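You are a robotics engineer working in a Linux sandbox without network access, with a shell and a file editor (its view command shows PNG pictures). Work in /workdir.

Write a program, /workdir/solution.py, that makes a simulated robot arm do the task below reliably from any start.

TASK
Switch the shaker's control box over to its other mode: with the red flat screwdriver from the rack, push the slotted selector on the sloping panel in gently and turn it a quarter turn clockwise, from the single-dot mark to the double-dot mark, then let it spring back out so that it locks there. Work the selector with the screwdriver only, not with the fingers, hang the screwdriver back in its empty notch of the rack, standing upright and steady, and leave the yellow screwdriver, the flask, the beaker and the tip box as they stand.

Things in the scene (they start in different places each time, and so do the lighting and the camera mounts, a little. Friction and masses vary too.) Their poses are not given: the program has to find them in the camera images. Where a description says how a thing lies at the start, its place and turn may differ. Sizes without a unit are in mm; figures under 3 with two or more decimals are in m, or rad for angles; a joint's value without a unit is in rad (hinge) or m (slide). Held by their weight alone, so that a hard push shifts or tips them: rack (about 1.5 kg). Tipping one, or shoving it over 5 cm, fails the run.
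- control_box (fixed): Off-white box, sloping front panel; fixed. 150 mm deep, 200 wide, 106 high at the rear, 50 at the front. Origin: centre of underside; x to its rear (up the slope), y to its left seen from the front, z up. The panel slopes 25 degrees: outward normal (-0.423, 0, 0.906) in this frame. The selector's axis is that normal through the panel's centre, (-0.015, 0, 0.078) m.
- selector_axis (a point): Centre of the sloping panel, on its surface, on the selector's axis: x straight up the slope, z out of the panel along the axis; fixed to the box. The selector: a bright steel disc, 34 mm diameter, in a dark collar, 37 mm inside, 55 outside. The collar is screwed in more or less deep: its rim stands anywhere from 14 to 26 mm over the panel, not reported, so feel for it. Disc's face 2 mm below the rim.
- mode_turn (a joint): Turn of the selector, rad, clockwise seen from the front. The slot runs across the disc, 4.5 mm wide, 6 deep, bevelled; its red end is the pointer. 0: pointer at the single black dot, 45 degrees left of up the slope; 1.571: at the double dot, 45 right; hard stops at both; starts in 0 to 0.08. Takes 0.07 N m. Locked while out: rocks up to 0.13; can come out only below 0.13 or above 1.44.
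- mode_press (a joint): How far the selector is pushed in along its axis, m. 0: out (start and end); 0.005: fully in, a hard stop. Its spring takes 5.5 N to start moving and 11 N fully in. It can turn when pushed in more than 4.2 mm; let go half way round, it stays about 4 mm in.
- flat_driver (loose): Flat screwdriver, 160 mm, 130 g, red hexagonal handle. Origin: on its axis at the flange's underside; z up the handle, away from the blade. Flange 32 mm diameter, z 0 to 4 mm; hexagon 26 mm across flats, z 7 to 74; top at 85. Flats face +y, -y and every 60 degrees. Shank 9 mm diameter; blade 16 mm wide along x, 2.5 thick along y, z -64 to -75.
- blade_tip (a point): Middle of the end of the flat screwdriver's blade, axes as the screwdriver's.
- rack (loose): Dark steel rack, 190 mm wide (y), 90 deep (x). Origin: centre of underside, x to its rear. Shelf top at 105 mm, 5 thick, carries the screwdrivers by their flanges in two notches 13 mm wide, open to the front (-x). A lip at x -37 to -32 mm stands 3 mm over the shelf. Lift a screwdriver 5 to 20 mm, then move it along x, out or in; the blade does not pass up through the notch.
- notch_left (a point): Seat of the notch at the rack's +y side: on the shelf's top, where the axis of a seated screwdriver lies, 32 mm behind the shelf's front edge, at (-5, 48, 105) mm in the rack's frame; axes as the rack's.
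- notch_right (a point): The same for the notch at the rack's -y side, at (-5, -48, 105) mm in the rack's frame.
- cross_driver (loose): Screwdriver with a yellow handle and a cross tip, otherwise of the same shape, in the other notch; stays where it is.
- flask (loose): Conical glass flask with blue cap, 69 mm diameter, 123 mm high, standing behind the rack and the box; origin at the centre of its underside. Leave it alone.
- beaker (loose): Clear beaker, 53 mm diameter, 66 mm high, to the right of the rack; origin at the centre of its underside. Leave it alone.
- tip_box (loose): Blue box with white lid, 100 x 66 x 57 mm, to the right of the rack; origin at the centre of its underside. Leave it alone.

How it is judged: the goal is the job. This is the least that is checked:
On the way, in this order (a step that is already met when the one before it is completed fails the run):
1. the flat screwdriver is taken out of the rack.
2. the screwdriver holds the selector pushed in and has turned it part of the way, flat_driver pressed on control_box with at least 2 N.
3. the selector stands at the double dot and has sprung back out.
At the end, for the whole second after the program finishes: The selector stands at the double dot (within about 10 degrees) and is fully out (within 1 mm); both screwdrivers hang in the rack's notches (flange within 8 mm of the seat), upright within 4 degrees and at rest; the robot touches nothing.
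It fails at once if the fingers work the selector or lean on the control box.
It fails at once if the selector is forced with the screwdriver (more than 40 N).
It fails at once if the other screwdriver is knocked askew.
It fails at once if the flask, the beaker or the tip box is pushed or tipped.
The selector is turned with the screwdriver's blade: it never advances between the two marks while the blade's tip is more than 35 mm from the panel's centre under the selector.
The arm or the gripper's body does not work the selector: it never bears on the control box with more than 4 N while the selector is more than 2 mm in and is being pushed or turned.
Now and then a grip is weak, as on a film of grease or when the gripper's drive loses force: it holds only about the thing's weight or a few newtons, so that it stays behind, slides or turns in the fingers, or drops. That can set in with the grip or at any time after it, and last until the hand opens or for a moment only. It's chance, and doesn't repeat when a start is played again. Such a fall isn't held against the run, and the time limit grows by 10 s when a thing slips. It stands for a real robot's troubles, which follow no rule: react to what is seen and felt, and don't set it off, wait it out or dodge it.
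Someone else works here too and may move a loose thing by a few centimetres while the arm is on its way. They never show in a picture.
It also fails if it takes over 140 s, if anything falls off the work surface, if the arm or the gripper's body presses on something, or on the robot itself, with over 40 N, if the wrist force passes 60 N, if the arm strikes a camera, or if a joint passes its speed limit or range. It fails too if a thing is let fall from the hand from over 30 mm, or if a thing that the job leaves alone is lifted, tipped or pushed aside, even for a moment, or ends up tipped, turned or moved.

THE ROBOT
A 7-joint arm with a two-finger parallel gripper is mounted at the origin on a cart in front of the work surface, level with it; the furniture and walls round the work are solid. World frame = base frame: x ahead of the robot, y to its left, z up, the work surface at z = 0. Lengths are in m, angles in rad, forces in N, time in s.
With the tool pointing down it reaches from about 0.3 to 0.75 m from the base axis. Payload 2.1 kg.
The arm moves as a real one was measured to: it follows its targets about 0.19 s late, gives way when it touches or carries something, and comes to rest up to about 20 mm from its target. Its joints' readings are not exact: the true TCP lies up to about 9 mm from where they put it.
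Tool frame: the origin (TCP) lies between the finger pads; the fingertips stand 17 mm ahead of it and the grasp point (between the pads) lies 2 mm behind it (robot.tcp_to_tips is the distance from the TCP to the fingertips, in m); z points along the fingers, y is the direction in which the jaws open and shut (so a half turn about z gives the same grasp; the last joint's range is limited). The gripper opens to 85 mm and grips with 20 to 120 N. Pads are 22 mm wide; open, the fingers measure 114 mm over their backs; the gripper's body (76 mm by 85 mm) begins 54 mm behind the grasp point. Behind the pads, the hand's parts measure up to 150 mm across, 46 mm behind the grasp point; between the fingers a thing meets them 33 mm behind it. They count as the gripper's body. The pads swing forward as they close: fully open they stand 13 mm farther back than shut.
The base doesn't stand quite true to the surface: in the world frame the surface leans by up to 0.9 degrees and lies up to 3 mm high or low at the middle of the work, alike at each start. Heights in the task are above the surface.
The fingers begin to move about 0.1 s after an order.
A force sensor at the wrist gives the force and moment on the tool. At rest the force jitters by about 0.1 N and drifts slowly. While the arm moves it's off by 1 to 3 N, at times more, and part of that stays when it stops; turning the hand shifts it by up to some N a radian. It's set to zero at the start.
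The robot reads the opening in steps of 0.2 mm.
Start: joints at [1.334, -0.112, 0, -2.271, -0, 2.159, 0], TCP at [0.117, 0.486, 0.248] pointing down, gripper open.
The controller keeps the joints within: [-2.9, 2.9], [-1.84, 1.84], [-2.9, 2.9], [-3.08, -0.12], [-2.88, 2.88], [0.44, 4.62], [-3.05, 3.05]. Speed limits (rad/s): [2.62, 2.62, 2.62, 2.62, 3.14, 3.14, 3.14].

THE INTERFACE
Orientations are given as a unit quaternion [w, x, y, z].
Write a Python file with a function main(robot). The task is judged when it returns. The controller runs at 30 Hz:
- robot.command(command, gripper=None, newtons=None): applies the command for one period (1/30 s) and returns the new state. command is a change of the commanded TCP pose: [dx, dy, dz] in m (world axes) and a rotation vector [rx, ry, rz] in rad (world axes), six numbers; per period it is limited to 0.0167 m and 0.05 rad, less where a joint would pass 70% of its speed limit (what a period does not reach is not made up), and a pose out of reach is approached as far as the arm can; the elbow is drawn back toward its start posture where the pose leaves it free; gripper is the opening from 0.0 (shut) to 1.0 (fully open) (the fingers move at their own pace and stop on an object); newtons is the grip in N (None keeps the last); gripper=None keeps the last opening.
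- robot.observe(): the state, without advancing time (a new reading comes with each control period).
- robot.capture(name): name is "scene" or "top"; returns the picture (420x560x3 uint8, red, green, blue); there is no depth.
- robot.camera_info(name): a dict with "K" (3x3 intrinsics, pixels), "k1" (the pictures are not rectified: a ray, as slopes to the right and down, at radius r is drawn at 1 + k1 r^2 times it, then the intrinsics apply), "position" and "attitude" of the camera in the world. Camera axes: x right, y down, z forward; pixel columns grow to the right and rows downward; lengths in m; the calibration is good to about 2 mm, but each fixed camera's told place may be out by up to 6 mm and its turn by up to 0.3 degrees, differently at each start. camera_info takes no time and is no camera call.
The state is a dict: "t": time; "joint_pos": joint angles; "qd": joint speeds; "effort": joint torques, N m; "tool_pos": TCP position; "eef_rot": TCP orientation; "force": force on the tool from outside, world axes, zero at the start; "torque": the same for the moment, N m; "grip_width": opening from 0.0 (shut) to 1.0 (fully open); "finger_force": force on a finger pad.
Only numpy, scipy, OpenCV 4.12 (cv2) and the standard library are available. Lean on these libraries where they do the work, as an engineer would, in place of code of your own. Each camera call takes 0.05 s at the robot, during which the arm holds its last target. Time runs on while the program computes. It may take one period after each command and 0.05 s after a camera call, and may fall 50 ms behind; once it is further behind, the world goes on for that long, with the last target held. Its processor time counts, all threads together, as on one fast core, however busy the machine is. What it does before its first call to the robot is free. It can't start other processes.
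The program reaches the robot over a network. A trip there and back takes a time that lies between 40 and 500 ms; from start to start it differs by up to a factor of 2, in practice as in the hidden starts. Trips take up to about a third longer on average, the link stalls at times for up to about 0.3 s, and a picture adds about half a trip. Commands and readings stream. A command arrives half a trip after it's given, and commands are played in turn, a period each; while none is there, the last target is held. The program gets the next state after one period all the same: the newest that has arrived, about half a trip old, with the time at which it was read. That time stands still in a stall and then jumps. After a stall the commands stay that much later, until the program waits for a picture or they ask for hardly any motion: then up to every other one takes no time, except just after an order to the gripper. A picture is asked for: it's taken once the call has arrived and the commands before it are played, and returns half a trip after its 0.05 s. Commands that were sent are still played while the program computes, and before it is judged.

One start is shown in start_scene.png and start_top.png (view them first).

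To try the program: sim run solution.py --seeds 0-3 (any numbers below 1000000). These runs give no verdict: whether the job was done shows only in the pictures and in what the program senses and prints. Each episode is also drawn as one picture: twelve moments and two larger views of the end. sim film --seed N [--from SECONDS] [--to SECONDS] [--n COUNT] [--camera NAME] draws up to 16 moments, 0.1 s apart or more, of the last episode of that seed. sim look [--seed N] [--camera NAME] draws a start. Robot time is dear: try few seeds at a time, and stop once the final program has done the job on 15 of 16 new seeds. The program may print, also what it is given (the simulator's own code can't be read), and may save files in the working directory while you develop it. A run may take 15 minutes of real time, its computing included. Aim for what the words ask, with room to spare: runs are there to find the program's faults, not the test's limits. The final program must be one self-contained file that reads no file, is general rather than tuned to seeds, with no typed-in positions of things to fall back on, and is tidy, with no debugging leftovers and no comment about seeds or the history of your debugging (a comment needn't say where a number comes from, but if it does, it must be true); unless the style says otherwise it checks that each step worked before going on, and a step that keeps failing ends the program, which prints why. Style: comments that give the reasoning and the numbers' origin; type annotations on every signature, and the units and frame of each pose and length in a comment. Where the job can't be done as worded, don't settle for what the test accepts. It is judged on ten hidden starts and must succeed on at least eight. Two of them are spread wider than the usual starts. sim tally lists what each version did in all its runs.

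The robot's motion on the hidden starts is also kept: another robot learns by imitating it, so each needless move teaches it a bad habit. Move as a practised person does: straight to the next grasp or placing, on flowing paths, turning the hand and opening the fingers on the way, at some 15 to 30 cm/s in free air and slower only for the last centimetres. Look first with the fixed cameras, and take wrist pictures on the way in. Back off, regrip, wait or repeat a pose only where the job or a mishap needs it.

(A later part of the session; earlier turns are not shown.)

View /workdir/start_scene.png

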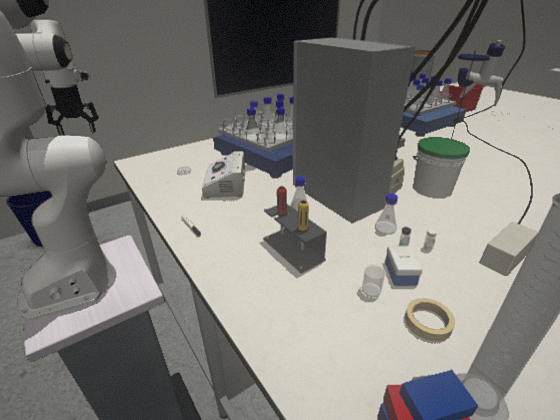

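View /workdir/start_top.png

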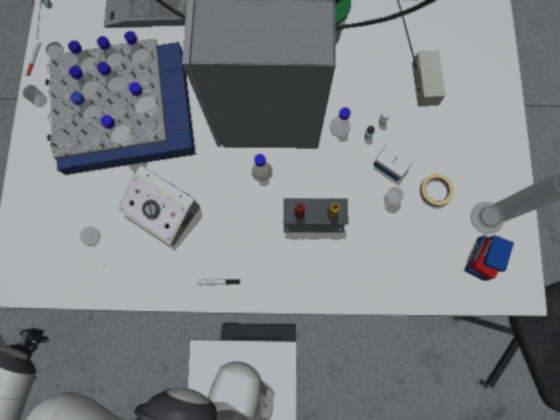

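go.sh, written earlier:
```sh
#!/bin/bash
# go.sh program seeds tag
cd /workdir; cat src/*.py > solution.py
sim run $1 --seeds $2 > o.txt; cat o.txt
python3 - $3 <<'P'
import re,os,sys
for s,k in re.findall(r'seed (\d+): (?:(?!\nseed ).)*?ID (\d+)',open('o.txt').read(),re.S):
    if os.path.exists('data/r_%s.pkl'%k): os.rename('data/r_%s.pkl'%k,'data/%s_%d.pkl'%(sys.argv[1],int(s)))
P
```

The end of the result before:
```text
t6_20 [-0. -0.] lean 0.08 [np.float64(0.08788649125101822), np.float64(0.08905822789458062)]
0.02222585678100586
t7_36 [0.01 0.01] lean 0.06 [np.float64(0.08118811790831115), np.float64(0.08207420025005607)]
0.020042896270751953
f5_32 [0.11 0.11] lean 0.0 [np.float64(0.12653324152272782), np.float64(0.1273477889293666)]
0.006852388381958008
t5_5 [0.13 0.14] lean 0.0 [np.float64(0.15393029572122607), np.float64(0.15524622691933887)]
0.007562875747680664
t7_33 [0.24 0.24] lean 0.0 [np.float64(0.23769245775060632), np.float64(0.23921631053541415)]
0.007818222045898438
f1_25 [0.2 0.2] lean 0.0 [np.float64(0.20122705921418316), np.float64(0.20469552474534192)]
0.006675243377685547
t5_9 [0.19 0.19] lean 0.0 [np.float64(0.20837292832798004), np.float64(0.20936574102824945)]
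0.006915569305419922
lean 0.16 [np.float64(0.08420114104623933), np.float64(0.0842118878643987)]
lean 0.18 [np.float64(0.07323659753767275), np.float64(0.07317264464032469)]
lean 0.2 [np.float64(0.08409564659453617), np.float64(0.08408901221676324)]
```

```bash
cd /workdir && export OMP_NUM_THREADS=1 && python3 - <<'P'
import sys; sys.path.insert(0,'dev')
from ed import *
J='src/d_job.py'; A='src/c_arm.py'
edit(J,'''        pushed = pose((0, 0, 0.040))  # pressing, the controller's target lies this far beyond the face
''','',
'''            if min(elbow_room(self.blade_tool(turn) @ pushed) for turn in (0, np.pi / 2)) > 0.07:''',
'''            if min(elbow_room(self.blade_tool(0) @ pose((0, 0, z))) for z in (-STAND_OFF, SLOT_DEPTH + STROKE)) > 0.07:''',
"[elbow_room(self.blade_tool(turn) @ pushed) for turn in (0, np.pi / 2)]","elbow_room(self.blade_tool(0))",
'above = self.blade_frame() @ pose((0, 0, 0.045))','above = self.blade_frame() @ pose((0, 0, STAND_OFF))',
'touch.ramp(1.2, z=0.045)','touch.ramp(1.2, z=STAND_OFF)',
'SLOT_DEPTH, STROKE =','STAND_OFF = 0.045  # m over the disc, where the side camera sees the whole blade\nSLOT_DEPTH, STROKE =',
'touch.where()[2] < -sunk - 0.0035 and','touch.where()[2] < -sunk - SLOT_DEPTH / 2 and',
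'bottom + 0.003 and','bottom + 0.004 and',
'''        level = touch.where()[2] + sunk
        if in_slot() or touch.ramp(0.4, in_slot, z=level - sunk - 0.001, newtons=4):
            return 0.0
        if not touch.slide_into_gap(np.copysign(0.007, touch.force()[1]) * np.array([1, -1])):
''','''        if in_slot() or touch.ramp(0.4, in_slot, z=touch.where()[2] - 0.001, newtons=4):
            return 0.0
        level = touch.slide_into_slot(np.copysign(0.007, touch.force()[1]))  # first the way the bevel pushes
        if level is None:
''','''        return level

''','''        return level + sunk

''')
between(A,'    def slide_into_gap(',None,'''    def slide_into_slot(self, reach: float) -> float | None:
        """Slide along y to reach (m), then to -reach, until the point is in a slot.

        Returns the z (m) of the face round the slot, or None if there is none.
        """
        level, stops = self.where()[2], []
        self.place[2] = level - 0.001
        for end in (reach, -reach):
            way = np.sign(end - self.place[1])
            # Held up by a wall, the point lags its goal by 3 mm for each newton (measured).
            while way * (end - self.where()[1]) > 0 and way * (self.place[1] - self.where()[1]) < 0.014:
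                self.place[1] += way * 0.008 * PERIOD * (self.arm.stale < 3)
                self.step()
                if self.where()[2] < level - 0.002 and self.force()[2] < SPRING:  # not the disc's spring giving
                    return level
            self.place[1] = self.where()[1]
            stops.append(self.place[1])
        if np.ptp(stops) < 0.006:  # walls on both sides: it has stood on the slot's floor all along
            self.ramp(0.5, y=np.mean(stops))
            return level + SLOT_DEPTH
        return None
''')
edit(J,'SLOT_DEPTH, STROKE = 0.006, 0.005  # m (task)\n','','touch.force()[2] < 5.5','touch.force()[2] < SPRING')
edit('src/a_head.py','# The selector\'s frame in the box','''SLOT_DEPTH, STROKE = 0.006, 0.005  # m (task)
SPRING = 5.5  # N at which the selector starts to go in (task)
# The selector's frame in the box''')
base=open('dev/t2.py').read()
open('dev/g4.py','w').write(base.replace("def main(robot):",'''
_l=S.Job.line_up
def lu(self):
    _l(self)
    if not self.misses: self.scene.belief.mean[S.RIM]-=.0055
S.Job.line_up=lu
def main(robot):'''))
P
dev/go.sh dev/t2.py 36 t8; dev/go.sh dev/g4.py 20 g4; python3 dev/fp.py t8_36 g4_20
```

View /workdir/pics/p2.png

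```text
seed 36: ran (32.64 s, 0.43 s of it while the program computed)
  peaks (forces smoothed over 0.04 s; joint_speed as a share of its limit): {'wrist_N': 21.12, 'joint_speed': 0.45}
  printed:
    ID 004247
    selector 1.3877787807814457e-17 1 [ 0.43  0.09 -0.08]
    moved False [ 0.46 -0.21 -0.09] [-0.71 -0.13 -0.65 -0.08  0.94 -0.51  1.6 ]
    grip 24.894847775175645 88.50396942347288 [-0.25  0.02  2.25] [-0.5  -0.48 -0.55 -1.22  1.13 -0.82] 7.675
    lifted False False False 0.011581812892441673 88.26867858879268
    lean 0.06 0.08148749612072148
    blade [67.73 38.16 86.8 ] [ 0.2  -0.01 -0.28  0.22 -4.03  0.18] 14.7 -1.1692307330220901
    landed [ 0.72  0.96 -4.21] [0.23 0.11 0.08] 17.5083
    pressed [  0.63   0.55 -11.03] [ 0.26  0.32 12.03] 18.6167
    turned False 1.7196517523130719 0.07537112672578651 [  2.6    3.9  -11.12] [-1.22  2.16 20.03] 21.2333
    released 5.525288420961879 [ 2.3   2.35 -5.06] 22.4417
    front False False 1.5707963267948966 [ 0.18 -0.   -0.07  0.12  5.56  0.23] [-59.52  -1.39  13.64] 25.925
    set [-2.8  -0.88  0.01] 1.2537338309798425 29.0917
    seated [-1.92 -0.12 -0.6  -0.01 -0.23  0.01] 31.15
    The selector is locked at the double dot and the screwdriver hangs in its notch.
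seed 36 drawn, picture: /workdir/pics/film_64_36.png
1 run
seed 20: ran (45.21 s, 0.5 s of it while the program computed)
  peaks (forces smoothed over 0.04 s; joint_speed as a share of its limit): {'wrist_N': 23.33, 'joint_speed': 0.35}
  printed:
    ID 519898
    selector 0.020000000000000018 -1 [0.42 0.14 0.15]
    moved False [ 0.49 -0.3   0.45] [-1.52 -0.29 -1.3  -0.01  2.    0.66  2.29]
    grip 24.894847775175645 88.2020090741571 [-0.13  0.02 -0.81] [ 0.4   0.52  0.68  0.66 -0.2   3.59] 8.8333
    lifted False True False -0.008236361578009069 88.27463874709792
    10.0 s: the handle slipped as it was lifted
    lifted False True False 0.010195696190187564 87.3769569824799
    lean 0.08 0.09314791644307396
    blade [78.03 79.25 92.46] [ 3.    0.01 -0.46 -0.14 -1.32 -0.02] 18.8583 -0.7861005791719202
    blade [166.36 173.96 189.91] [ 3.99  0.01 -0.32 -0.08 -7.58  0.03] 20.125 -0.46612259412753126
    landed [ 2.76  0.91 -1.41] [0.01 1.12 3.06] 22.1917
    drop [ 1.24 -0.15 -3.78] [ 0.    1.84 -2.72] [-0.51  5.71  7.23] 27.5917
    pressed [ 2.43  1.08 -6.55] [-0.04  0.26 14.15] 28.8333
    turned False 1.692353763339303 0.1066689359202925 [ 2.97  1.95 -6.79] [-0.91  1.27 19.09] 31.475
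    released 5.19100953383575 [ 2.47  0.56 -0.5 ] 32.6333
    front False False 1.5600000000000003 [ 3.83 -0.   -0.02 -0.19  4.42  0.05] [-62.67   1.91  13.35] 38.2083
    set [-1.63 -0.04 -1.19] 0.5984228888742646 41.7083
    seated [-1.1  -0.21 -1.29 -0.19 -0.6  -0.01] 43.7083
    The selector is locked at the double dot and the screwdriver hangs in its notch.
seed 20 drawn, picture: /workdir/pics/film_65_20.png
1 run
```

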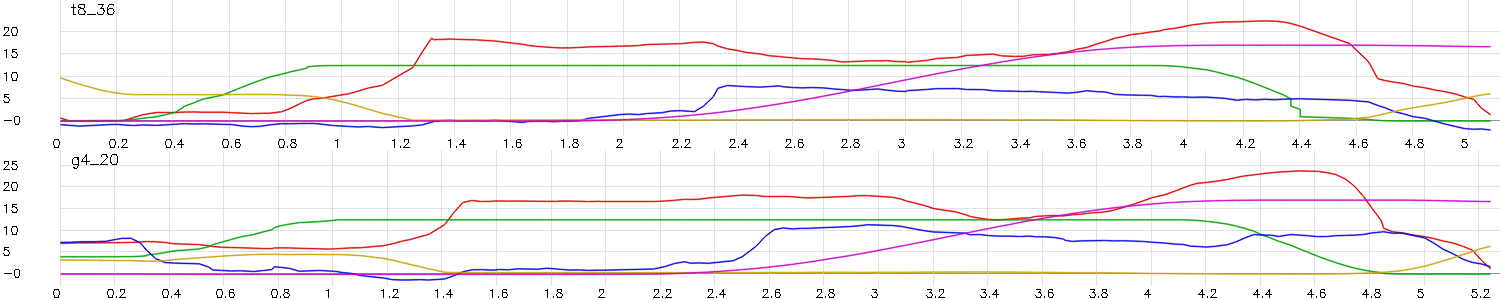

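```bash
cd /workdir && export OMP_NUM_THREADS=1 && python3 dev/hv.py g4_20 4 5; python3 dev/lp.py g4_20 7 15
```

View /workdir/pics/m.png

```text
before [1.0, 0.0, 0.7517226053081978]
True [ 1.2  -0.02 19.99  0.12  0.78  0.21] [0.5217391304347826, 0.0, 0.7469545459963542]
before [1.0, 0.0, 0.7311191515141929]
True [ 2.82 -0.02  0.09  0.19 37.53  0.16] [1.0, 0.0, 0.7309468539666897]
```

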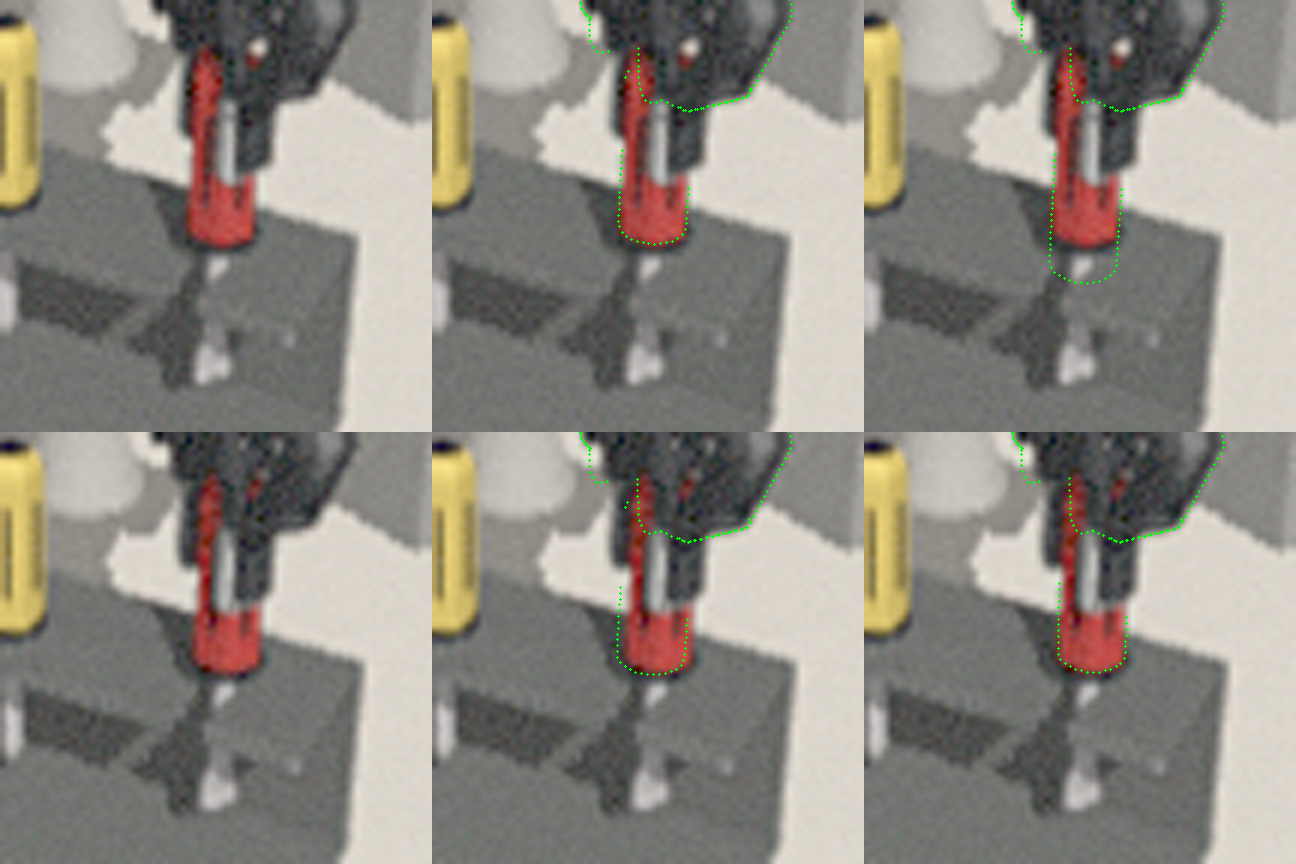

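```bash
cd /workdir && export OMP_NUM_THREADS=1 && python3 - <<'P'
import sys; sys.path.insert(0,'dev')
from ed import *
V='src/b_vision.py'
between(V,'    def follow_held(','    def hangs_in_notch(','''    def search_held(self, side_view: Picture) -> Array:
        """The screwdriver's error in the hand (m, rad, tool frame) that best puts red and steel where they are seen.

        Between flat pads it can only slide in the tool's x and z and swing about its y.
        """
        trials = np.tile(self.state, (24 * 61, 1))
        slide, swing = (grid.ravel() for grid in np.meshgrid(np.arange(-5, 19) * 0.0025, np.arange(-30, 31) * 0.04))
        axis = -self.held[:3, 2]  # toward the tip
        trials[:, DRIVER] = np.c_[carry(pose(rotvec=vector(0, swing, 0)), axis) * slide[:, None], vector(0, swing, 0)]
        trials[:, DRIVER.start] += self.state[DRIVER.start]
        drivers = self.driver_pose(trials, side_view.joints)
        # Seen from above at a slant, the red reaches down to z = -4 mm on the axis.
        red = side_view.sample("red", side_view.project(
            self.state, carry(drivers, vector(0, 0, [0.002, 0.007, 0.012, -0.010, -0.015])))[0])
        score = np.clip(red, 0, 50) @ (1, 1, 1, -1, -1) / 3 + self.steel_seen(side_view, drivers)
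        # Seen edge on, a swing hardly shows: then the least change is the likeliest.
        return trials[np.argmax(score - 15 * np.abs(swing - self.state[DRIVER][4]) - 200 * np.abs(slide)), DRIVER]

    def follow_held(self, pictures: Sequence[Picture], suspect: bool) -> bool:
        """Update the screwdriver's pose in the hand from pictures, the side view last; returns whether it slipped.

        The pose known before competes with one found afresh. If the grip is suspect the fresh one
        wins a tie, and where the pictures cannot tell, that suspicion is the answer.
        """
        def refit() -> float:
            return sum(absorb(self.belief, [self.shank_sighting(side_view, 1),
                                            *(self.handle_sighting(picture, 1) for picture in pictures)]))

        side_view, before = pictures[-1], self.belief.copy()
        play = (0.003, 0.0003, 0.005, 0.003, 0.05, 0.005)
        if self.foot_is_hidden(side_view):
            self.belief.loosen(DRIVER, np.multiply(play, suspect))
            refit()
            return suspect
        kept_fit, kept = refit(), self.belief
        self.belief = before.copy()
        self.belief.reset(DRIVER, self.search_held(side_view), play)
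        fresh_fit = refit()
        ends = [(0, 0, 0), (0, 0, -0.060)]
        old, new = (side_view.project(state, carry(self.driver_pose(state, side_view.joints), ends))[0]
                    for state in (before.mean, self.state))
        moved = np.any(np.linalg.norm(new - old, axis=1) > (1.2, 1.8))  # pixels, each about 3 mm
        print('held %.2f %.2f' % (kept_fit, fresh_fit), moved, self.state[DRIVER] * 1e3)  #DBG
        if fresh_fit < kept_fit + (-0.15 if suspect else 0.2) or not (moved or suspect):
            self.belief = kept
            return suspect and kept_fit < 0.3
        return bool(moved)

''')
P
cat > dev/hr.py <<'P'
from lib import *
from pv import pics
import copy
for f in sorted(glob.glob('data/t[5678]_*.pkl')+glob.glob('data/[fg]*_*.pkl')):
    if 'f3_27' in f: continue
    P=pics(f[5:-4]); D=pickle.load(open(f,'rb'))
    for i,p in enumerate(P):
        if p.name=='scene' and p.scene.held is not None and p.opening>.018:
            s=copy.deepcopy(p.scene); s.backdrop={'top':P[0],'scene':P[1]}; pp=P[i-1:i+1] if P[i-1].name=='top' else [p]; s.follow_hand(pp)
            if s.foot_is_hidden(p): continue
            print(f[5:-4],i,'ff %d'%D['pics'][i]['state']['finger_force'],end=' '); r=s.follow_held(pp,False)
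            if r: print('    SLIP')
P
python3 dev/hr.py > o2.txt; grep -B1 SLIP o2.txt | grep held; echo; grep True o2.txt | wc -l; grep -c held o2.txt; grep True o2.txt
```

```text
f1_25 4 ff 9 held 0.69 1.00 True [-3.34 -0.01 18.59  0.02  8.62  0.1 ]
f4_27 8 ff 0 held 0.00 0.38 True [  -3.63    0.01    3.94   -0.03 -477.17   -0.02]
t5_10 4 ff 3 held 0.72 1.00 True [ -3.12  -0.02  12.96   0.   -23.03  -0.09]

11
121
f1_24 18 ff 88 held 1.85 1.91 True [   0.26   -0.12    3.21    0.45 -114.59    1.35]
f1_25 4 ff 9 held 0.69 1.00 True [-3.34 -0.01 18.59  0.02  8.62  0.1 ]
f1_25 13 ff 88 held 2.69 2.66 True [   0.01   -0.01   -2.54    0.41 -113.01    1.27]
f4_11 4 ff 0 held 0.68 0.27 True [   2.65   -0.02  -10.32    0.09 -203.72    0.03]
f4_27 8 ff 0 held 0.00 0.38 True [  -3.63    0.01    3.94   -0.03 -477.17   -0.02]
g3_31 4 ff 88 held 0.92 0.80 True [-2.48 -0.   -0.96  0.05 83.51 -0.04]
g4_20 5 ff 87 held 1.00 1.00 True [ 2.75 -0.01 -0.01  0.17 38.24  0.16]
g4_20 7 ff 87 held 1.35 0.99 True [   5.77    0.07   -3.63    0.07 -288.1     0.05]
t5_10 4 ff 3 held 0.72 1.00 True [ -3.12  -0.02  12.96   0.   -23.03  -0.09]
t6_20 6 ff 88 held 1.36 1.32 True [   4.49    0.03   -0.78    0.05 -103.78    0.06]
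t6_21 4 ff 88 held 0.98 0.99 True [   3.68    0.01   -0.38   -0.06 -103.67   -0.05]
```

```bash
cd /workdir && grep -v '#DBG' src/d_job.py; python3 -m pyflakes --version; cat src/*.py | grep -v '#DBG' | awk 'length>120' 
```

```text


# ---------------------------------------------------------------- the job

GRIP = 90.0  # N
WEIGHT = 0.130 * 9.81  # N, of the screwdriver (task)
APPROACH_OPENING = 0.060  # m: 15 mm to spare on each side of the handle
ON_FLATS = (0.0235, 0.0262)  # m of opening: the 26 mm read 24.9 under GRIP, the corners would read 29
# The tool in the screwdriver's frame: the pads cover the hexagon's upper half and the
# handle's top stays 6 mm clear of the palm.
GRASP = pose((0, 0, 0.056), (np.pi, 0, 0))
HOVER = 0.070  # m above the grasp: the fingertips clear the handles' tops by 25 mm
LIFT = 0.012  # m: the middle of the 5 to 20 mm that the rack asks for (task)
OUT = 0.062  # m in front of the seat: the flange is clear of the lip
TRAVEL = 0.19  # m/s, mean speed in free air
TIP_HEIGHT = 0.145  # m, world, of the blade on its way: above all but the yellow handle
STAND_OFF = 0.045  # m over the disc, where the side camera sees the whole blade
SLOT_PLAY = 0.126  # rad that the 16 x 2.5 mm blade turns in the 4.5 mm slot before it drives
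WIND_UP = 0.075  # rad that pads and handle give while driving (measured)
WRIST_READY = -0.75  # rad of the last joint: from here 90 degrees either way and the quarter turn stay in range
PRESS = 12.5  # N: the spring's 11 (task) and a margin; the arm delivers 1 to 6 more (measured)
AIM = pose((0.0011, 0.0012, 0))  # in the face's frame: where the disc's centre is felt, on average (measured)
PICK_OPENING = 0.044  # m, round a fallen handle: narrow, for it may lie close to something
SWING_HEIGHT = 0.33  # m, world, of the TCP where the screwdriver can point any way and touch nothing
MISHAPS = 7  # allowed in all
LAST_START = 125.0  # s: no step begun later would end within the 140 s


class Job:
    def __init__(self, robot: Any) -> None:
        self.arm = Arm(robot)
        self.scene = Scene()
        self.selector = 0.04  # rad, its turn as last seen or felt; starts in 0 to 0.08 (task)
        self.switched = False
        self.lean = np.eye(4)  # of the screwdriver at work, in the face's frame
        self.misses = 0  # tries at the selector that failed
        self.rehang = False  # the screwdriver must go to its seat before anything else is done with it
        self.blade_misfits = np.zeros(3)  # evidence against each direction of the blade in the hand
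        self.grasp_heading = 0.0  # rad, world: of the tool's x at the last grasp from above
        self.unladen = np.zeros(3)  # N, world: what the wrist read just before that grasp
        self.aside = 0.0  # m, the rack's y: from where the notch is seen to where it is felt
        self.way_out: list[tuple[Array, float]] = []  # legs that lead clear of where the tool is

    # ---- helpers

    def report(self, trouble: object) -> None:
        print(f"{self.arm.state['t']:.1f} s: {trouble}")

    def as_read(self, tool: Array) -> Array:
        """The pose that the joints report when the tool truly is at a world pose."""
        return link_poses(solve_joints(self.arm.posture, tool) - self.scene.state[JOINT_ERROR])[-1]

    def in_hand(self) -> Array:
        """The screwdriver's pose in the tool frame."""
        state, joints = self.scene.state, self.arm.joints
        return inverse(hand_pose(state, joints)) @ self.scene.driver_pose(state, joints)

    def off_seat(self, state: Array) -> Array:
        """The screwdriver's flange (m) in the frame of its seat."""
        return (inverse(self.scene.seat_pose(state)) @ self.scene.driver_pose(state, self.arm.joints))[..., :3, 3]

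    def look(self, *names: str) -> list[Picture]:
        """Take pictures, the side view last, and correct the hand's pose by them."""
        self.arm.wait(0.2)  # the arm's own lag: it must stand still for the joints to match the picture
        pictures = [self.arm.look(name) for name in (*names, "scene")]
        self.scene.follow_hand(pictures)
        return pictures

    def grip_is_weak(self) -> bool:
        return self.arm.state["finger_force"] < 0.5 * GRIP

    def check_held(self, pictures: Sequence[Picture]) -> bool:
        """Measure the screwdriver in the hand; returns whether it has slipped."""
        if self.hand_is_empty():
            raise Mishap("the screwdriver has fallen from the hand")
        suspect, self.arm.least_grip = self.arm.least_grip < 0.5 * GRIP, np.inf
        return self.scene.follow_held(pictures, suspect)

    def room(self, tool: Array, opening: float) -> float:
        """Least distance (m) from the hand and wrist, at a world pose and opening (m), to the things around."""
        solids = [*gripper_solids(opening), *WRIST_SOLIDS]
        points = np.vstack([*solids, *((solid + solid[::-1]) / 2 for solid in solids)])
        return self.scene.clearance(carry(tool, points))

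    def hand_is_empty(self) -> bool:
        return self.arm.opening < 0.018

    def carry_along(self, legs: Sequence[tuple[Array, float]], limit: float = 8.0) -> None:
        """Glide with the screwdriver; stop if the grip weakens or the force passes limit (N)."""
        arm, weak, free = self.arm, self.grip_is_weak(), self.arm.force(6)

        def trouble() -> bool:
            force = arm.force()  # one that dies away is the last contact ending
            struck = np.linalg.norm(force - free) > limit and np.linalg.norm(force) > np.linalg.norm(free)
            return self.hand_is_empty() or self.grip_is_weak() > weak or struck

        if not arm.glide(legs, self.in_hand() @ BLADE_TIP, halt=trouble):
            raise Mishap("the grip weakened" if self.grip_is_weak() else "the screwdriver ran into something")

    def fly(self, goal: Array, speed: float) -> None:
        """Carry the screwdriver to a tool pose (as read) over the box, the rack and the flask."""
        tip = self.in_hand() @ BLADE_TIP
        legs, self.way_out = self.way_out, []
        start = legs[-1][0] if legs else self.arm.goal
        a, b = (start @ tip)[:3, 3], (goal @ tip)[:3, 3]
        line = np.linspace(a, b, 40)[:, :2]
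        past_yellow = np.linalg.norm(line - self.scene.yellow_pose(self.scene.state)[:2, 3], axis=1).min()
        height = TIP_HEIGHT if past_yellow > 0.05 else 0.215  # its top is at 0.190 (task)
        if np.linalg.norm((b - a)[:2]) > 0.025:
            if a[2] < height - 0.02:
                legs.append((pose((0, 0, height - a[2])) @ start, 0.15))
            if b[2] < height - 0.02:
                legs.append((pose((0, 0, height - b[2])) @ goal, speed))
                speed = min(speed, 0.12)
        self.carry_along([*legs, (goal, speed)])

    def close_hand(self) -> None:
        """Close on the handle and wait until the grip is felt."""
        arm = self.arm
        for _ in range(60):
            arm.step(arm.goal, opening=0, newtons=GRIP)
            if not self.grip_is_weak():
                break
        arm.wait(0.1)
        arm.least_grip, arm.payload = np.inf, WEIGHT

    def open_hand(self) -> None:
        """Let go. The order travels with the moves, so the fingers' own 0.35 s is all there is to wait."""
        self.arm.payload = 0
        for _ in range(11):
            self.arm.step(self.arm.goal, opening=APPROACH_OPENING)

    # ---- taking the screwdriver from the rack

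    def grasp_pose(self, side_view: Picture, near: float) -> Array:
        """World pose of the tool on that pair of the handle's flats which heads its x nearest to near (rad)."""
        scene = self.scene
        driver = scene.driver_pose(scene.state, side_view.joints) @ spin(scene.flat_turn(side_view))
        turn = wrap(near - heading(driver[:3, 0]))
        return driver @ spin(turn - wrap(turn, np.pi / 3)) @ GRASP

    def grip_flats(self) -> None:
        for _ in range(2):
            self.close_hand()
            if not self.grip_is_weak() and ON_FLATS[0] < self.arm.opening < ON_FLATS[1]:
                return
            self.open_hand()
        self.scene.seat_driver()
        raise Mishap("the grip is not firm on the handle's flats")

    def grasp(self, first_view: Picture) -> None:
        arm, scene = self.arm, self.scene
        above = pose((0, 0, HOVER))
        # The jaws close along the side camera's line of sight. That settles the one direction
        # it cannot measure, and leaves in plain view the ways the handle can sit askew.
        sight = heading(scene.seat_pose(scene.state)[:3, 3] - first_view.told[:3, 3])
        hover = self.as_read(above @ self.grasp_pose(first_view, sight - np.pi / 2))
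        nearest = np.linalg.norm(np.linspace(arm.goal[:2, 3], hover[:2, 3]), axis=1).min()  # m, to the base's axis
        if nearest < 0.26 or arm.goal[2, 2] > -0.9:  # a straight way would fold the elbow up, or the hand leans
            arm.swing(reaching_posture(hover), APPROACH_OPENING)
        elif np.linalg.norm(gap(hover, arm.goal)[:3]) > 0.02:
            arm.glide([(hover, TRAVEL * 1.1)], np.eye(4), APPROACH_OPENING)
        pictures = self.look("top")
        moved = scene.follow_rack(pictures)  # someone may have moved it meanwhile
        if not scene.hangs_in_notch(pictures[-1]):
            raise Mishap("the screwdriver is not seen in its notch")
        goal = self.as_read(self.grasp_pose(pictures[-1], heading(arm.goal[:3, 0])))
        self.unladen = arm.force(6)

        def bumped() -> bool:
            return np.linalg.norm(arm.force() - self.unladen) > 5

        aside = np.linalg.norm(gap(goal, arm.goal)[:2]) > 0.005
        if not arm.glide([(above @ goal, 0.1)] * int(aside) + [(goal, 0.065)], np.eye(4), APPROACH_OPENING, bumped):
            raise Mishap("the fingers met something on the way down to the handle")
        self.grip_flats()
        self.grasp_heading, self.blade_misfits, self.aside = heading(goal[:3, 0]), np.zeros(3), 0.0
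        # The pads centre the handle in the tool's y. It still hangs in the notch, which ties
        # the hand's place to the rack's for the way back.
        slack = np.hypot((0.002, 0.0013, 0.0005), self.off_seat(scene.state) / 2)
        offset = self.off_seat(scene.state) * (1, 0, 1)
        scene.held = inverse(GRASP)
        scene.belief.reset(DRIVER, 0, (0.004, 0.0002, 0.004, 0.002, 0.015, 0.005))

        def misfit(state: Array) -> Array:
            return self.off_seat(state) - offset

        scene.belief.constrain(misfit, slack)

    def take_out(self) -> None:
        """Lift the screwdriver, taking a new hold if it stays behind, and draw it out of the notch."""
        arm, scene = self.arm, self.scene
        axes, down = scene.seat_pose(scene.state)[:3, :3], arm.goal
        for _ in range(3):
            arm.glide([(pose(axes @ (0, 0, LIFT)) @ down, 0.03)], np.eye(4))
            pictures = self.look()
            known, hidden_foot = scene.belief.copy(), scene.foot_is_hidden(pictures[-1])
            slipped, height = self.check_held(pictures), self.off_seat(scene.state)[2]
            scene.belief = known  # over the box it is seen far better than here
            weightless = (self.unladen - arm.force())[2] < WEIGHT / 2
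            # A handle that stayed behind would drag the rack along by its lip.
            if not (self.grip_is_weak() or (slipped and height < 0.006) or (hidden_foot and weightless)):
                self.carry_along([(pose(axes @ (-OUT, 0, 0)) @ arm.goal, 0.055)], limit=3.5)
                return
            self.report("the handle slipped as it was lifted")
            if height > 0.003:
                arm.glide([(pose(axes @ (0, 0, max(LIFT - height, 0))) @ down, 0.03)], np.eye(4))
            self.open_hand()
            arm.glide([(down, 0.03)], np.eye(4))
            self.grip_flats()
        raise Mishap("the handle keeps slipping")

    # ---- working the selector

    def read_selector(self, pictures: Sequence[Picture]) -> None:
        """Take the selector's turn from the first picture that shows it, if that belies what was felt."""
        for picture in pictures:
            seen = self.scene.selector_turn(picture)
            if seen is not None:
                if abs(seen - self.selector) > (0.12 if picture.name == "top" else 0.3):  # rad: their noise
                    self.selector = seen
                return

    def blade_tool(self, turn: float) -> Array:
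        """World pose of the tool with the blade's tip on the disc's centre, turned (rad) from the single dot."""
        return face_pose(self.scene.state) @ AIM @ self.lean @ spin(-turn) @ inverse(self.in_hand() @ BLADE_TIP)

    def choose_lean(self) -> None:
        """Lean the screwdriver away from the base, off the selector's axis, as far as the elbow needs.

        The panel faces the robot, so that a box close by would fold the elbow up to its limit.
        The slot lets the blade lean by 0.3 rad.
        """
        face = face_pose(self.scene.state)
        axis = np.cross((0, 0, 1), (face[:3, 3] * (1, 1, 0)) @ face[:3, :3])
        for angle in np.arange(12) * 0.02:
            self.lean = pose(rotvec=angle * axis / np.linalg.norm(axis))
            if min(elbow_room(self.blade_tool(0) @ pose((0, 0, z))) for z in (-STAND_OFF, SLOT_DEPTH + STROKE)) > 0.07:
                break

    def blade_frame(self) -> Array:
        """The disc's face as the joints read it, x along the slot as it stands now."""
        return self.as_read(self.blade_tool(self.selector)) @ self.in_hand() @ BLADE_TIP

    def choose_blade(self) -> None:
        """Take the likeliest direction of the blade in the hand; among equals, the one that suits the wrist."""
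        last = reaching_posture(self.blade_tool(0))[6]
        sixths = np.arange(6)
        wrist = np.abs(wrap(last + sixths * np.pi / 3 - WRIST_READY))
        best = int(np.argmin(self.blade_misfits[sixths % 3] + 0.01 * wrist))
        self.scene.held = self.scene.held @ spin(best * np.pi / 3)
        self.blade_misfits = np.roll(self.blade_misfits - self.blade_misfits.min(), -best)

    def line_up(self) -> None:
        """Bring the blade over the selector and find out which way it lies in the hand."""
        scene = self.scene
        self.choose_lean()
        self.choose_blade()
        above = self.blade_frame() @ pose((0, 0, STAND_OFF))
        # Seen from 11 degrees off a flat, the three possible blades are 16, 12 and 8 mm wide.
        flat = wrap(heading(carry(inverse(above), scene.backdrop["scene"].told[:3, 3])) - np.pi / 2, np.pi / 3)
        for index, off in enumerate(np.radians([-11, 11, -49])):
            self.fly(above @ spin(flat + off * np.copysign(1, flat)) @ inverse(self.in_hand() @ BLADE_TIP), TRAVEL)
            pictures = self.look("top") if index == 0 else self.look()
            if self.check_held(pictures) or self.grip_is_weak():
                raise Mishap("the screwdriver slipped on the way to the box")
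            if self.misses:
                self.read_selector(pictures)
            self.blade_misfits += scene.blade_misfits(pictures[-1])
            best, second, _ = np.sort(self.blade_misfits)
            if second - best > 6:
                break
        self.choose_blade()

    def find_slot(self, touch: Touch) -> float:
< truncated lines 276-318 >
...D_UP - self.selector
        stopped = touch.ramp(0.7 + end / 0.95, resisted, z=touch.where()[2], turn=end) or touch.ramp(0.1, resisted)
        if stopped:
            touch.turn = touch.turned()
        if not stopped and torques and np.median(torques) < 0.035:
            # It has turned on the disc's face, which therefore lies lower than it seemed.
            self.scene.belief.mean[RIM] += touch.where()[2] + STROKE
            raise Mishap("the blade turned without the selector")
        self.selector = float(np.clip(start + touch.turn - SLOT_PLAY - WIND_UP, start, np.pi / 2))

    def let_spring_out(self, touch: Touch) -> bool:
        """Ease off; returns whether the spring followed the blade all the way out."""
        pushing = [touch.where()[2]]  # heights at which the spring, 5.5 N at least (task), was felt

        def free() -> bool:
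            if touch.force()[2] > 3.5:
                pushing.append(touch.where()[2])
            return touch.where()[2] > min(pushing) + STROKE + 0.001

        # Turning back by half the play keeps the blade from binding in the slot.
        touch.ramp(0.9, free, z=pushing[0] + STROKE + 0.001, turn=touch.turn - SLOT_PLAY / 2, newtons=0)
        touch.ramp(1.0, free, z=pushing[0] + STROKE + SLOT_DEPTH + 0.008)
        return max(pushing) - min(pushing) > STROKE / 2 + 0.0005  # stuck half way it follows by 1 mm only

    def switch(self) -> None:
        arm = self.arm
        self.line_up()
        tip = self.in_hand() @ BLADE_TIP
        frame = self.blade_frame()
        self.carry_along([(frame @ pose((0, 0, 0.006)) @ inverse(tip), 0.045)])
        touch = Touch(arm, frame, tip, arm.force(6))
        try:
            self.press_and_turn(touch, self.find_slot(touch))
            if not self.let_spring_out(touch) or self.selector < 1.44:
                raise Mishap("the selector has not locked at the double dot")
            self.switched = True
            self.way_out = [(touch.tool_at((*touch.place[:2], 0.035), touch.turn), 0.06)]
        except Mishap:
            self.misses += 1
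            touch.ramp(0.6, newtons=0)
            touch.ramp(1.2, z=STAND_OFF)
            raise

    # ---- hanging it back

    def tool_over_seat(self, offset: Sequence[float], turn: float) -> Array:
        """World pose of the tool with the screwdriver upright, turned (rad), at offset (m) from its seat."""
        return self.scene.seat_pose(self.scene.state) @ pose(offset, (0, 0, turn)) @ inverse(self.in_hand())

    def hanging_turn(self) -> float:
        """The screwdriver's turn (rad) in the notch; it is free, and so chosen for the hand's sake."""
        if self.in_hand()[2, 2] < -0.94:  # held straight: as it was taken, so that the errors repeat
            return wrap(self.grasp_heading - heading(self.tool_over_seat((0, 0, 0), 0)[:3, 0]))
        best = (np.inf, 0.0)
        for turn in np.arange(-np.pi, np.pi, np.pi / 8):
            tools = [self.tool_over_seat(offset, turn) for offset in ((0, 0, 0), (-OUT, 0, LIFT), (-OUT, 0, 0.19))]
            if min(self.room(tool, APPROACH_OPENING) for tool in tools[:2]) > 0.006:
                postures = [posture_for(tool) for tool in tools]
                if all(joints is not None for joints in postures):
                    contortion = np.abs(postures[0] - START_JOINTS)[1:] @ (1, 1, 1, 1, 1, 0.5)
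                    in_the_way = max(tools[0][:2, 2] @ self.scene.backdrop["scene"].told[:2, 2], 0)  # of the camera
                    best = min(best, (contortion + 4 * in_the_way, turn))
        if best[0] == np.inf:
            raise Failure("the screwdriver is held so askew that the hand cannot bring it to its notch")
        return best[1]

    def hang(self) -> None:
        arm, scene = self.arm, self.scene
        if scene.driver_pose(scene.state, arm.joints)[2, 2] < 0.7:
            self.stand_up()
        turn = self.hanging_turn()

        def at(x: float, z: float) -> Array:
            return self.as_read(self.tool_over_seat((x, self.aside, z), turn))

        x, y, z = self.off_seat(scene.state)
        if not (x > -0.040 and abs(y) < 0.008 and z < 0.03):  # its shank is not in the notch already
            self.fly(at(-OUT, LIFT), TRAVEL)
            pictures = self.look("top")
            slipped, moved = self.check_held(pictures), scene.follow_rack(pictures)
            self.read_selector(pictures)
            if self.switched and self.selector < 1.3:
                self.switched = False
                self.misses += 1
                raise Mishap("the selector is seen not to stand at the double dot")
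            self.enter_notch(turn, slipped or moved or self.rehang or self.aside != 0)
        self.set_down(at(-0.002, 0.003), at(-0.002, -0.0015))

    def enter_notch(self, turn: float, unsure: bool) -> None:
        """Move the shank into the notch; if unsure of its place, try the opening gently first."""
        arm, driver = self.arm, self.in_hand()
        axes = self.scene.seat_pose(self.scene.state)[:3, :3]

        def at(x: float) -> Array:
            return self.as_read(self.tool_over_seat((x, self.aside, LIFT), turn))

        def force() -> Array:
            return (arm.force(6) - free) @ axes

        def blocked() -> bool:
            return force()[0] < -1.6 or self.hand_is_empty()  # pushed at one end the rack yields to 2.5 N (measured)

        def advance(legs: Sequence[tuple[Array, float]], pause: float = 0.0) -> bool:
            if arm.glide(legs, driver, halt=blocked) and not arm.wait(pause, blocked):
                return True
            arm.wait(0.3)  # a corner that was only brushed has let go by then
            return force()[0] > -1.0 and not self.hand_is_empty()

        if unsure or abs(self.off_seat(self.scene.state)[1] - self.aside) > 0.003:
            # The shank would touch the shelf's edge at x = -36.5 mm. Going only 7 mm beyond
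            # it until the readings have caught up, a miss barely moves the rack.
            self.carry_along([(at(-OUT), 0.05), (at(-0.044), 0.03)])
            arm.settle(driver)
            free = arm.force(6)
            entered = advance([(at(-0.029), 0.015)], arm.delay) and advance([(at(-0.002), 0.03)])
        else:
            free = arm.force(6)
            entered = advance([(at(-0.045), 0.03), (at(-0.002), 0.027)])
        if not entered:
            toward_opening = np.copysign(0.003, force()[1])  # as the notch's corner pushes the shank
            arm.glide([(at(-OUT), 0.06)], driver)
            self.aside += toward_opening
            raise Mishap("the shank has missed the notch")

    def set_down(self, over: Array, seated: Array) -> None:
        """Lower the flange on to the shelf through two tool poses (as read), let go and check."""
        arm, scene = self.arm, self.scene
        lifted = pose((0, 0, LIFT - 0.003)) @ over
        legs = [(over, 0.025), (seated, 0.008)]
        if np.linalg.norm(gap(lifted, arm.goal)[:2]) > 0.004:
            legs = [(pose((*(arm.goal - lifted)[:2, 3], 0)) @ lifted, 0.03), (lifted, 0.03)] + legs
        aloft = arm.force(6)[2]
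        arm.glide(legs, self.in_hand())
        landed = min(arm.force(6)[2] + 0.8, aloft + 2)  # N; the readings are still from before the flange arrived
        for _ in range(40):
            arm.step(pose((0, 0, -0.003 * PERIOD)) @ arm.goal)
            if arm.force()[2] > landed:
                break
        offset = self.off_seat(scene.state)
        if np.linalg.norm(offset[:2]) > 0.010:
            raise Mishap("the screwdriver has not reached its seat")
        early = arm.tool[2, 3] - arm.goal[2, 3]
        if early > 0.006:  # it sat lower in the hand than known: the opening hand would drop on to it
            arm.glide([(pose((0, 0, early)) @ arm.goal, 0.03)], np.eye(4))
        self.open_hand()
        self.withdraw()
        scene.seat_driver()
        pictures = self.look()
        scene.follow_rack(pictures)
        self.rehang = not (scene.hangs_in_notch(pictures[-1]) and scene.is_seated())
        if self.rehang:
            raise Mishap("the screwdriver is not seen upright on its seat")

    def withdraw(self) -> None:
        """Take the open hand back along its fingers, until it hovers over the handles."""
        arm = self.arm
        back = arm.goal @ pose((0, 0, -HOVER))
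        rise = max(SEAT[2] + GRASP[2, 3] + HOVER - back[2, 3], 0)
        arm.glide([(back, 0.09)] + [(pose((0, 0, rise)) @ back, 0.12)] * int(rise > 0.012), np.eye(4), APPROACH_OPENING)

    # ---- after a mishap

    def fallen_grasp(self) -> tuple[Array, Array]:
        """World pose of the tool on the fallen screwdriver, and the joints (rad) for that pose raised to SWING_HEIGHT.

        The hand leans toward the handle's top, so that it need not lie level to hold it upright.
        """
        driver = self.scene.driver_pose(self.scene.state, self.arm.joints)
        axis = driver[:3, 2]
        across = np.cross((0, 0, 1), axis) / np.linalg.norm(axis[:2])
        up = np.cross(axis, across)
        for least_room in (0.008, 0.001):  # m
            for lean, along in product(np.radians([45, 35, 25, 12]), (0.040, 0.056, 0.026, 0.066)):
                ahead = -np.cos(lean) * up - np.sin(lean) * axis
                options = []
                for jaws in (across, -across):
                    tool = pose(carry(driver, (0, 0, along)) + 0.009 * up)  # the pads' corners just clear the bench
                    tool[:3, :3] = np.c_[np.cross(jaws, ahead), jaws, ahead]
                    high = posture_for(pose((0, 0, SWING_HEIGHT - tool[2, 3])) @ tool)
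                    if high is not None and posture_for(tool) is not None and all(
                            self.room(pose((0, 0, z)) @ tool, PICK_OPENING) > least_room for z in (0, 0.03, 0.06, 0.1)):
                        options.append((abs(high[6]), tool, high))
                if options:
                    return options[np.argmin([option[0] for option in options])][1:]
        raise Failure("the screwdriver has fallen where the hand cannot get at it")

    def pick_up(self) -> None:
        """Take the fallen screwdriver from the bench and bring it upright in front of its notch."""
        arm, scene = self.arm, self.scene
        tool, high = self.fallen_grasp()
        arm.swing(high, PICK_OPENING)
        goal, free = self.as_read(tool), arm.force(6)

        def bumped() -> bool:
            return np.linalg.norm(arm.force() - free) > 6

        if not arm.glide([(pose((0, 0, 0.025)) @ goal, 0.15), (goal, 0.025)], np.eye(4), halt=bumped):
            if arm.tool[2, 3] > goal[2, 3] + 0.008:
                raise Mishap("the hand met something on the way down to the fallen screwdriver")
            arm.glide([(pose((0, 0, 0.002)) @ arm.tool, 0.03)], np.eye(4))
        self.close_hand()
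        if self.grip_is_weak() or not 0.022 < arm.opening < 0.033:
            raise Mishap("the fingers missed the fallen screwdriver")
        held = inverse(hand_pose(scene.state, arm.joints)) @ scene.driver_pose(scene.state, arm.joints)
        scene.held = pose((0, -carry(held, (0, 0, 0.04))[1], 0)) @ held  # centred between the pads
        scene.lying = None
        scene.belief.reset(DRIVER, 0, (0.003, 0.0005, 0.003, 0.01, 0.05, 0.01))
        self.rehang = True

    def stand_up(self) -> None:
        """Raise a screwdriver that is held aslant and swing it upright, high over the front of its notch."""
        arm = self.arm
        self.carry_along([(pose((0, 0, SWING_HEIGHT - arm.goal[2, 3])) @ arm.goal, 0.15)])
        upright = posture_for(self.tool_over_seat((-OUT, 0, 0.19), self.hanging_turn()))
        if upright is None:
            raise Failure("the arm cannot hold the screwdriver upright in front of its notch")
        if not arm.swing(upright, halt=self.hand_is_empty):
            raise Mishap("the screwdriver has fallen from the hand")

    def take_stock(self) -> None:
        """Find out where the screwdriver is now."""
        arm, scene = self.arm, self.scene
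        self.way_out = []
        if scene.held is not None:
            pictures = self.look("top")
            if not self.hand_is_empty():
                self.check_held(pictures)
                scene.follow_rack(pictures)
                slip = scene.state[DRIVER]
                in_rack = np.linalg.norm(self.off_seat(scene.state)[:2]) < 0.040
                self.rehang |= bool(self.grip_is_weak() or in_rack or abs(slip[2]) > 0.012 or abs(slip[4]) > 0.1)
                return
        self.open_hand()
        if arm.goal[2, 3] < SEAT[2] + GRASP[2, 3] + HOVER - 0.012:
            self.withdraw()
        scene.seat_driver()
        for _ in range(2):
            top, side_view = self.look("top")
            scene.follow_rack([top, side_view])
            if scene.hangs_in_notch(side_view):
                self.rehang = not scene.is_seated()
                return
            if scene.find_fallen(top, side_view):
                return
            scene.seat_driver()
            arm.swing(START_JOINTS * (0.7, 1, 1, 0.93, 1, 0.93, 1))  # the arm may be hiding it
        raise Failure("the red screwdriver has fallen out of sight")

    # ---- the whole

    def run(self) -> None:
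        scene = self.scene
        top, side_view = self.arm.look("top"), self.arm.look("scene")
        scene.survey(top, side_view)
        troubles: list[str] = []
        confused = False
        while True:
            finished = self.switched or self.misses >= 4
            try:
                if confused:
                    confused = False
                    self.take_stock()
                elif scene.lying is not None:
                    self.pick_up()
                elif scene.held is None:
                    if finished and not self.rehang:
                        break
                    self.grasp(side_view)
                    if not finished:
                        self.rehang = False
                        self.take_out()
                elif finished or self.rehang:
                    self.hang()
                else:
                    self.switch()
            except Mishap as mishap:
                self.report(mishap)
                troubles.append(str(mishap))
                confused = True
            if len(troubles) > MISHAPS or (confused and self.arm.state["t"] > LAST_START):
                raise Failure(f"too many mishaps, the last: {troubles[-1]}")
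        if not self.switched:
            raise Failure("the selector could not be switched; the screwdriver hangs in the rack again")


def main(robot: Any) -> None:
    cv2.setNumThreads(1)
    try:
        Job(robot).run()
        print("The selector is locked at the double dot and the screwdriver hangs in its notch.")
    except Failure as failure:
        print("Stopped:", failure)
4.1.0 Python 3.13.15 on Linux
        return Sighting(picture, [Shape(hand, solids[:-2], "dark", DARK_INSET)], self.screens(picture, "hand") + pads, reach)
```

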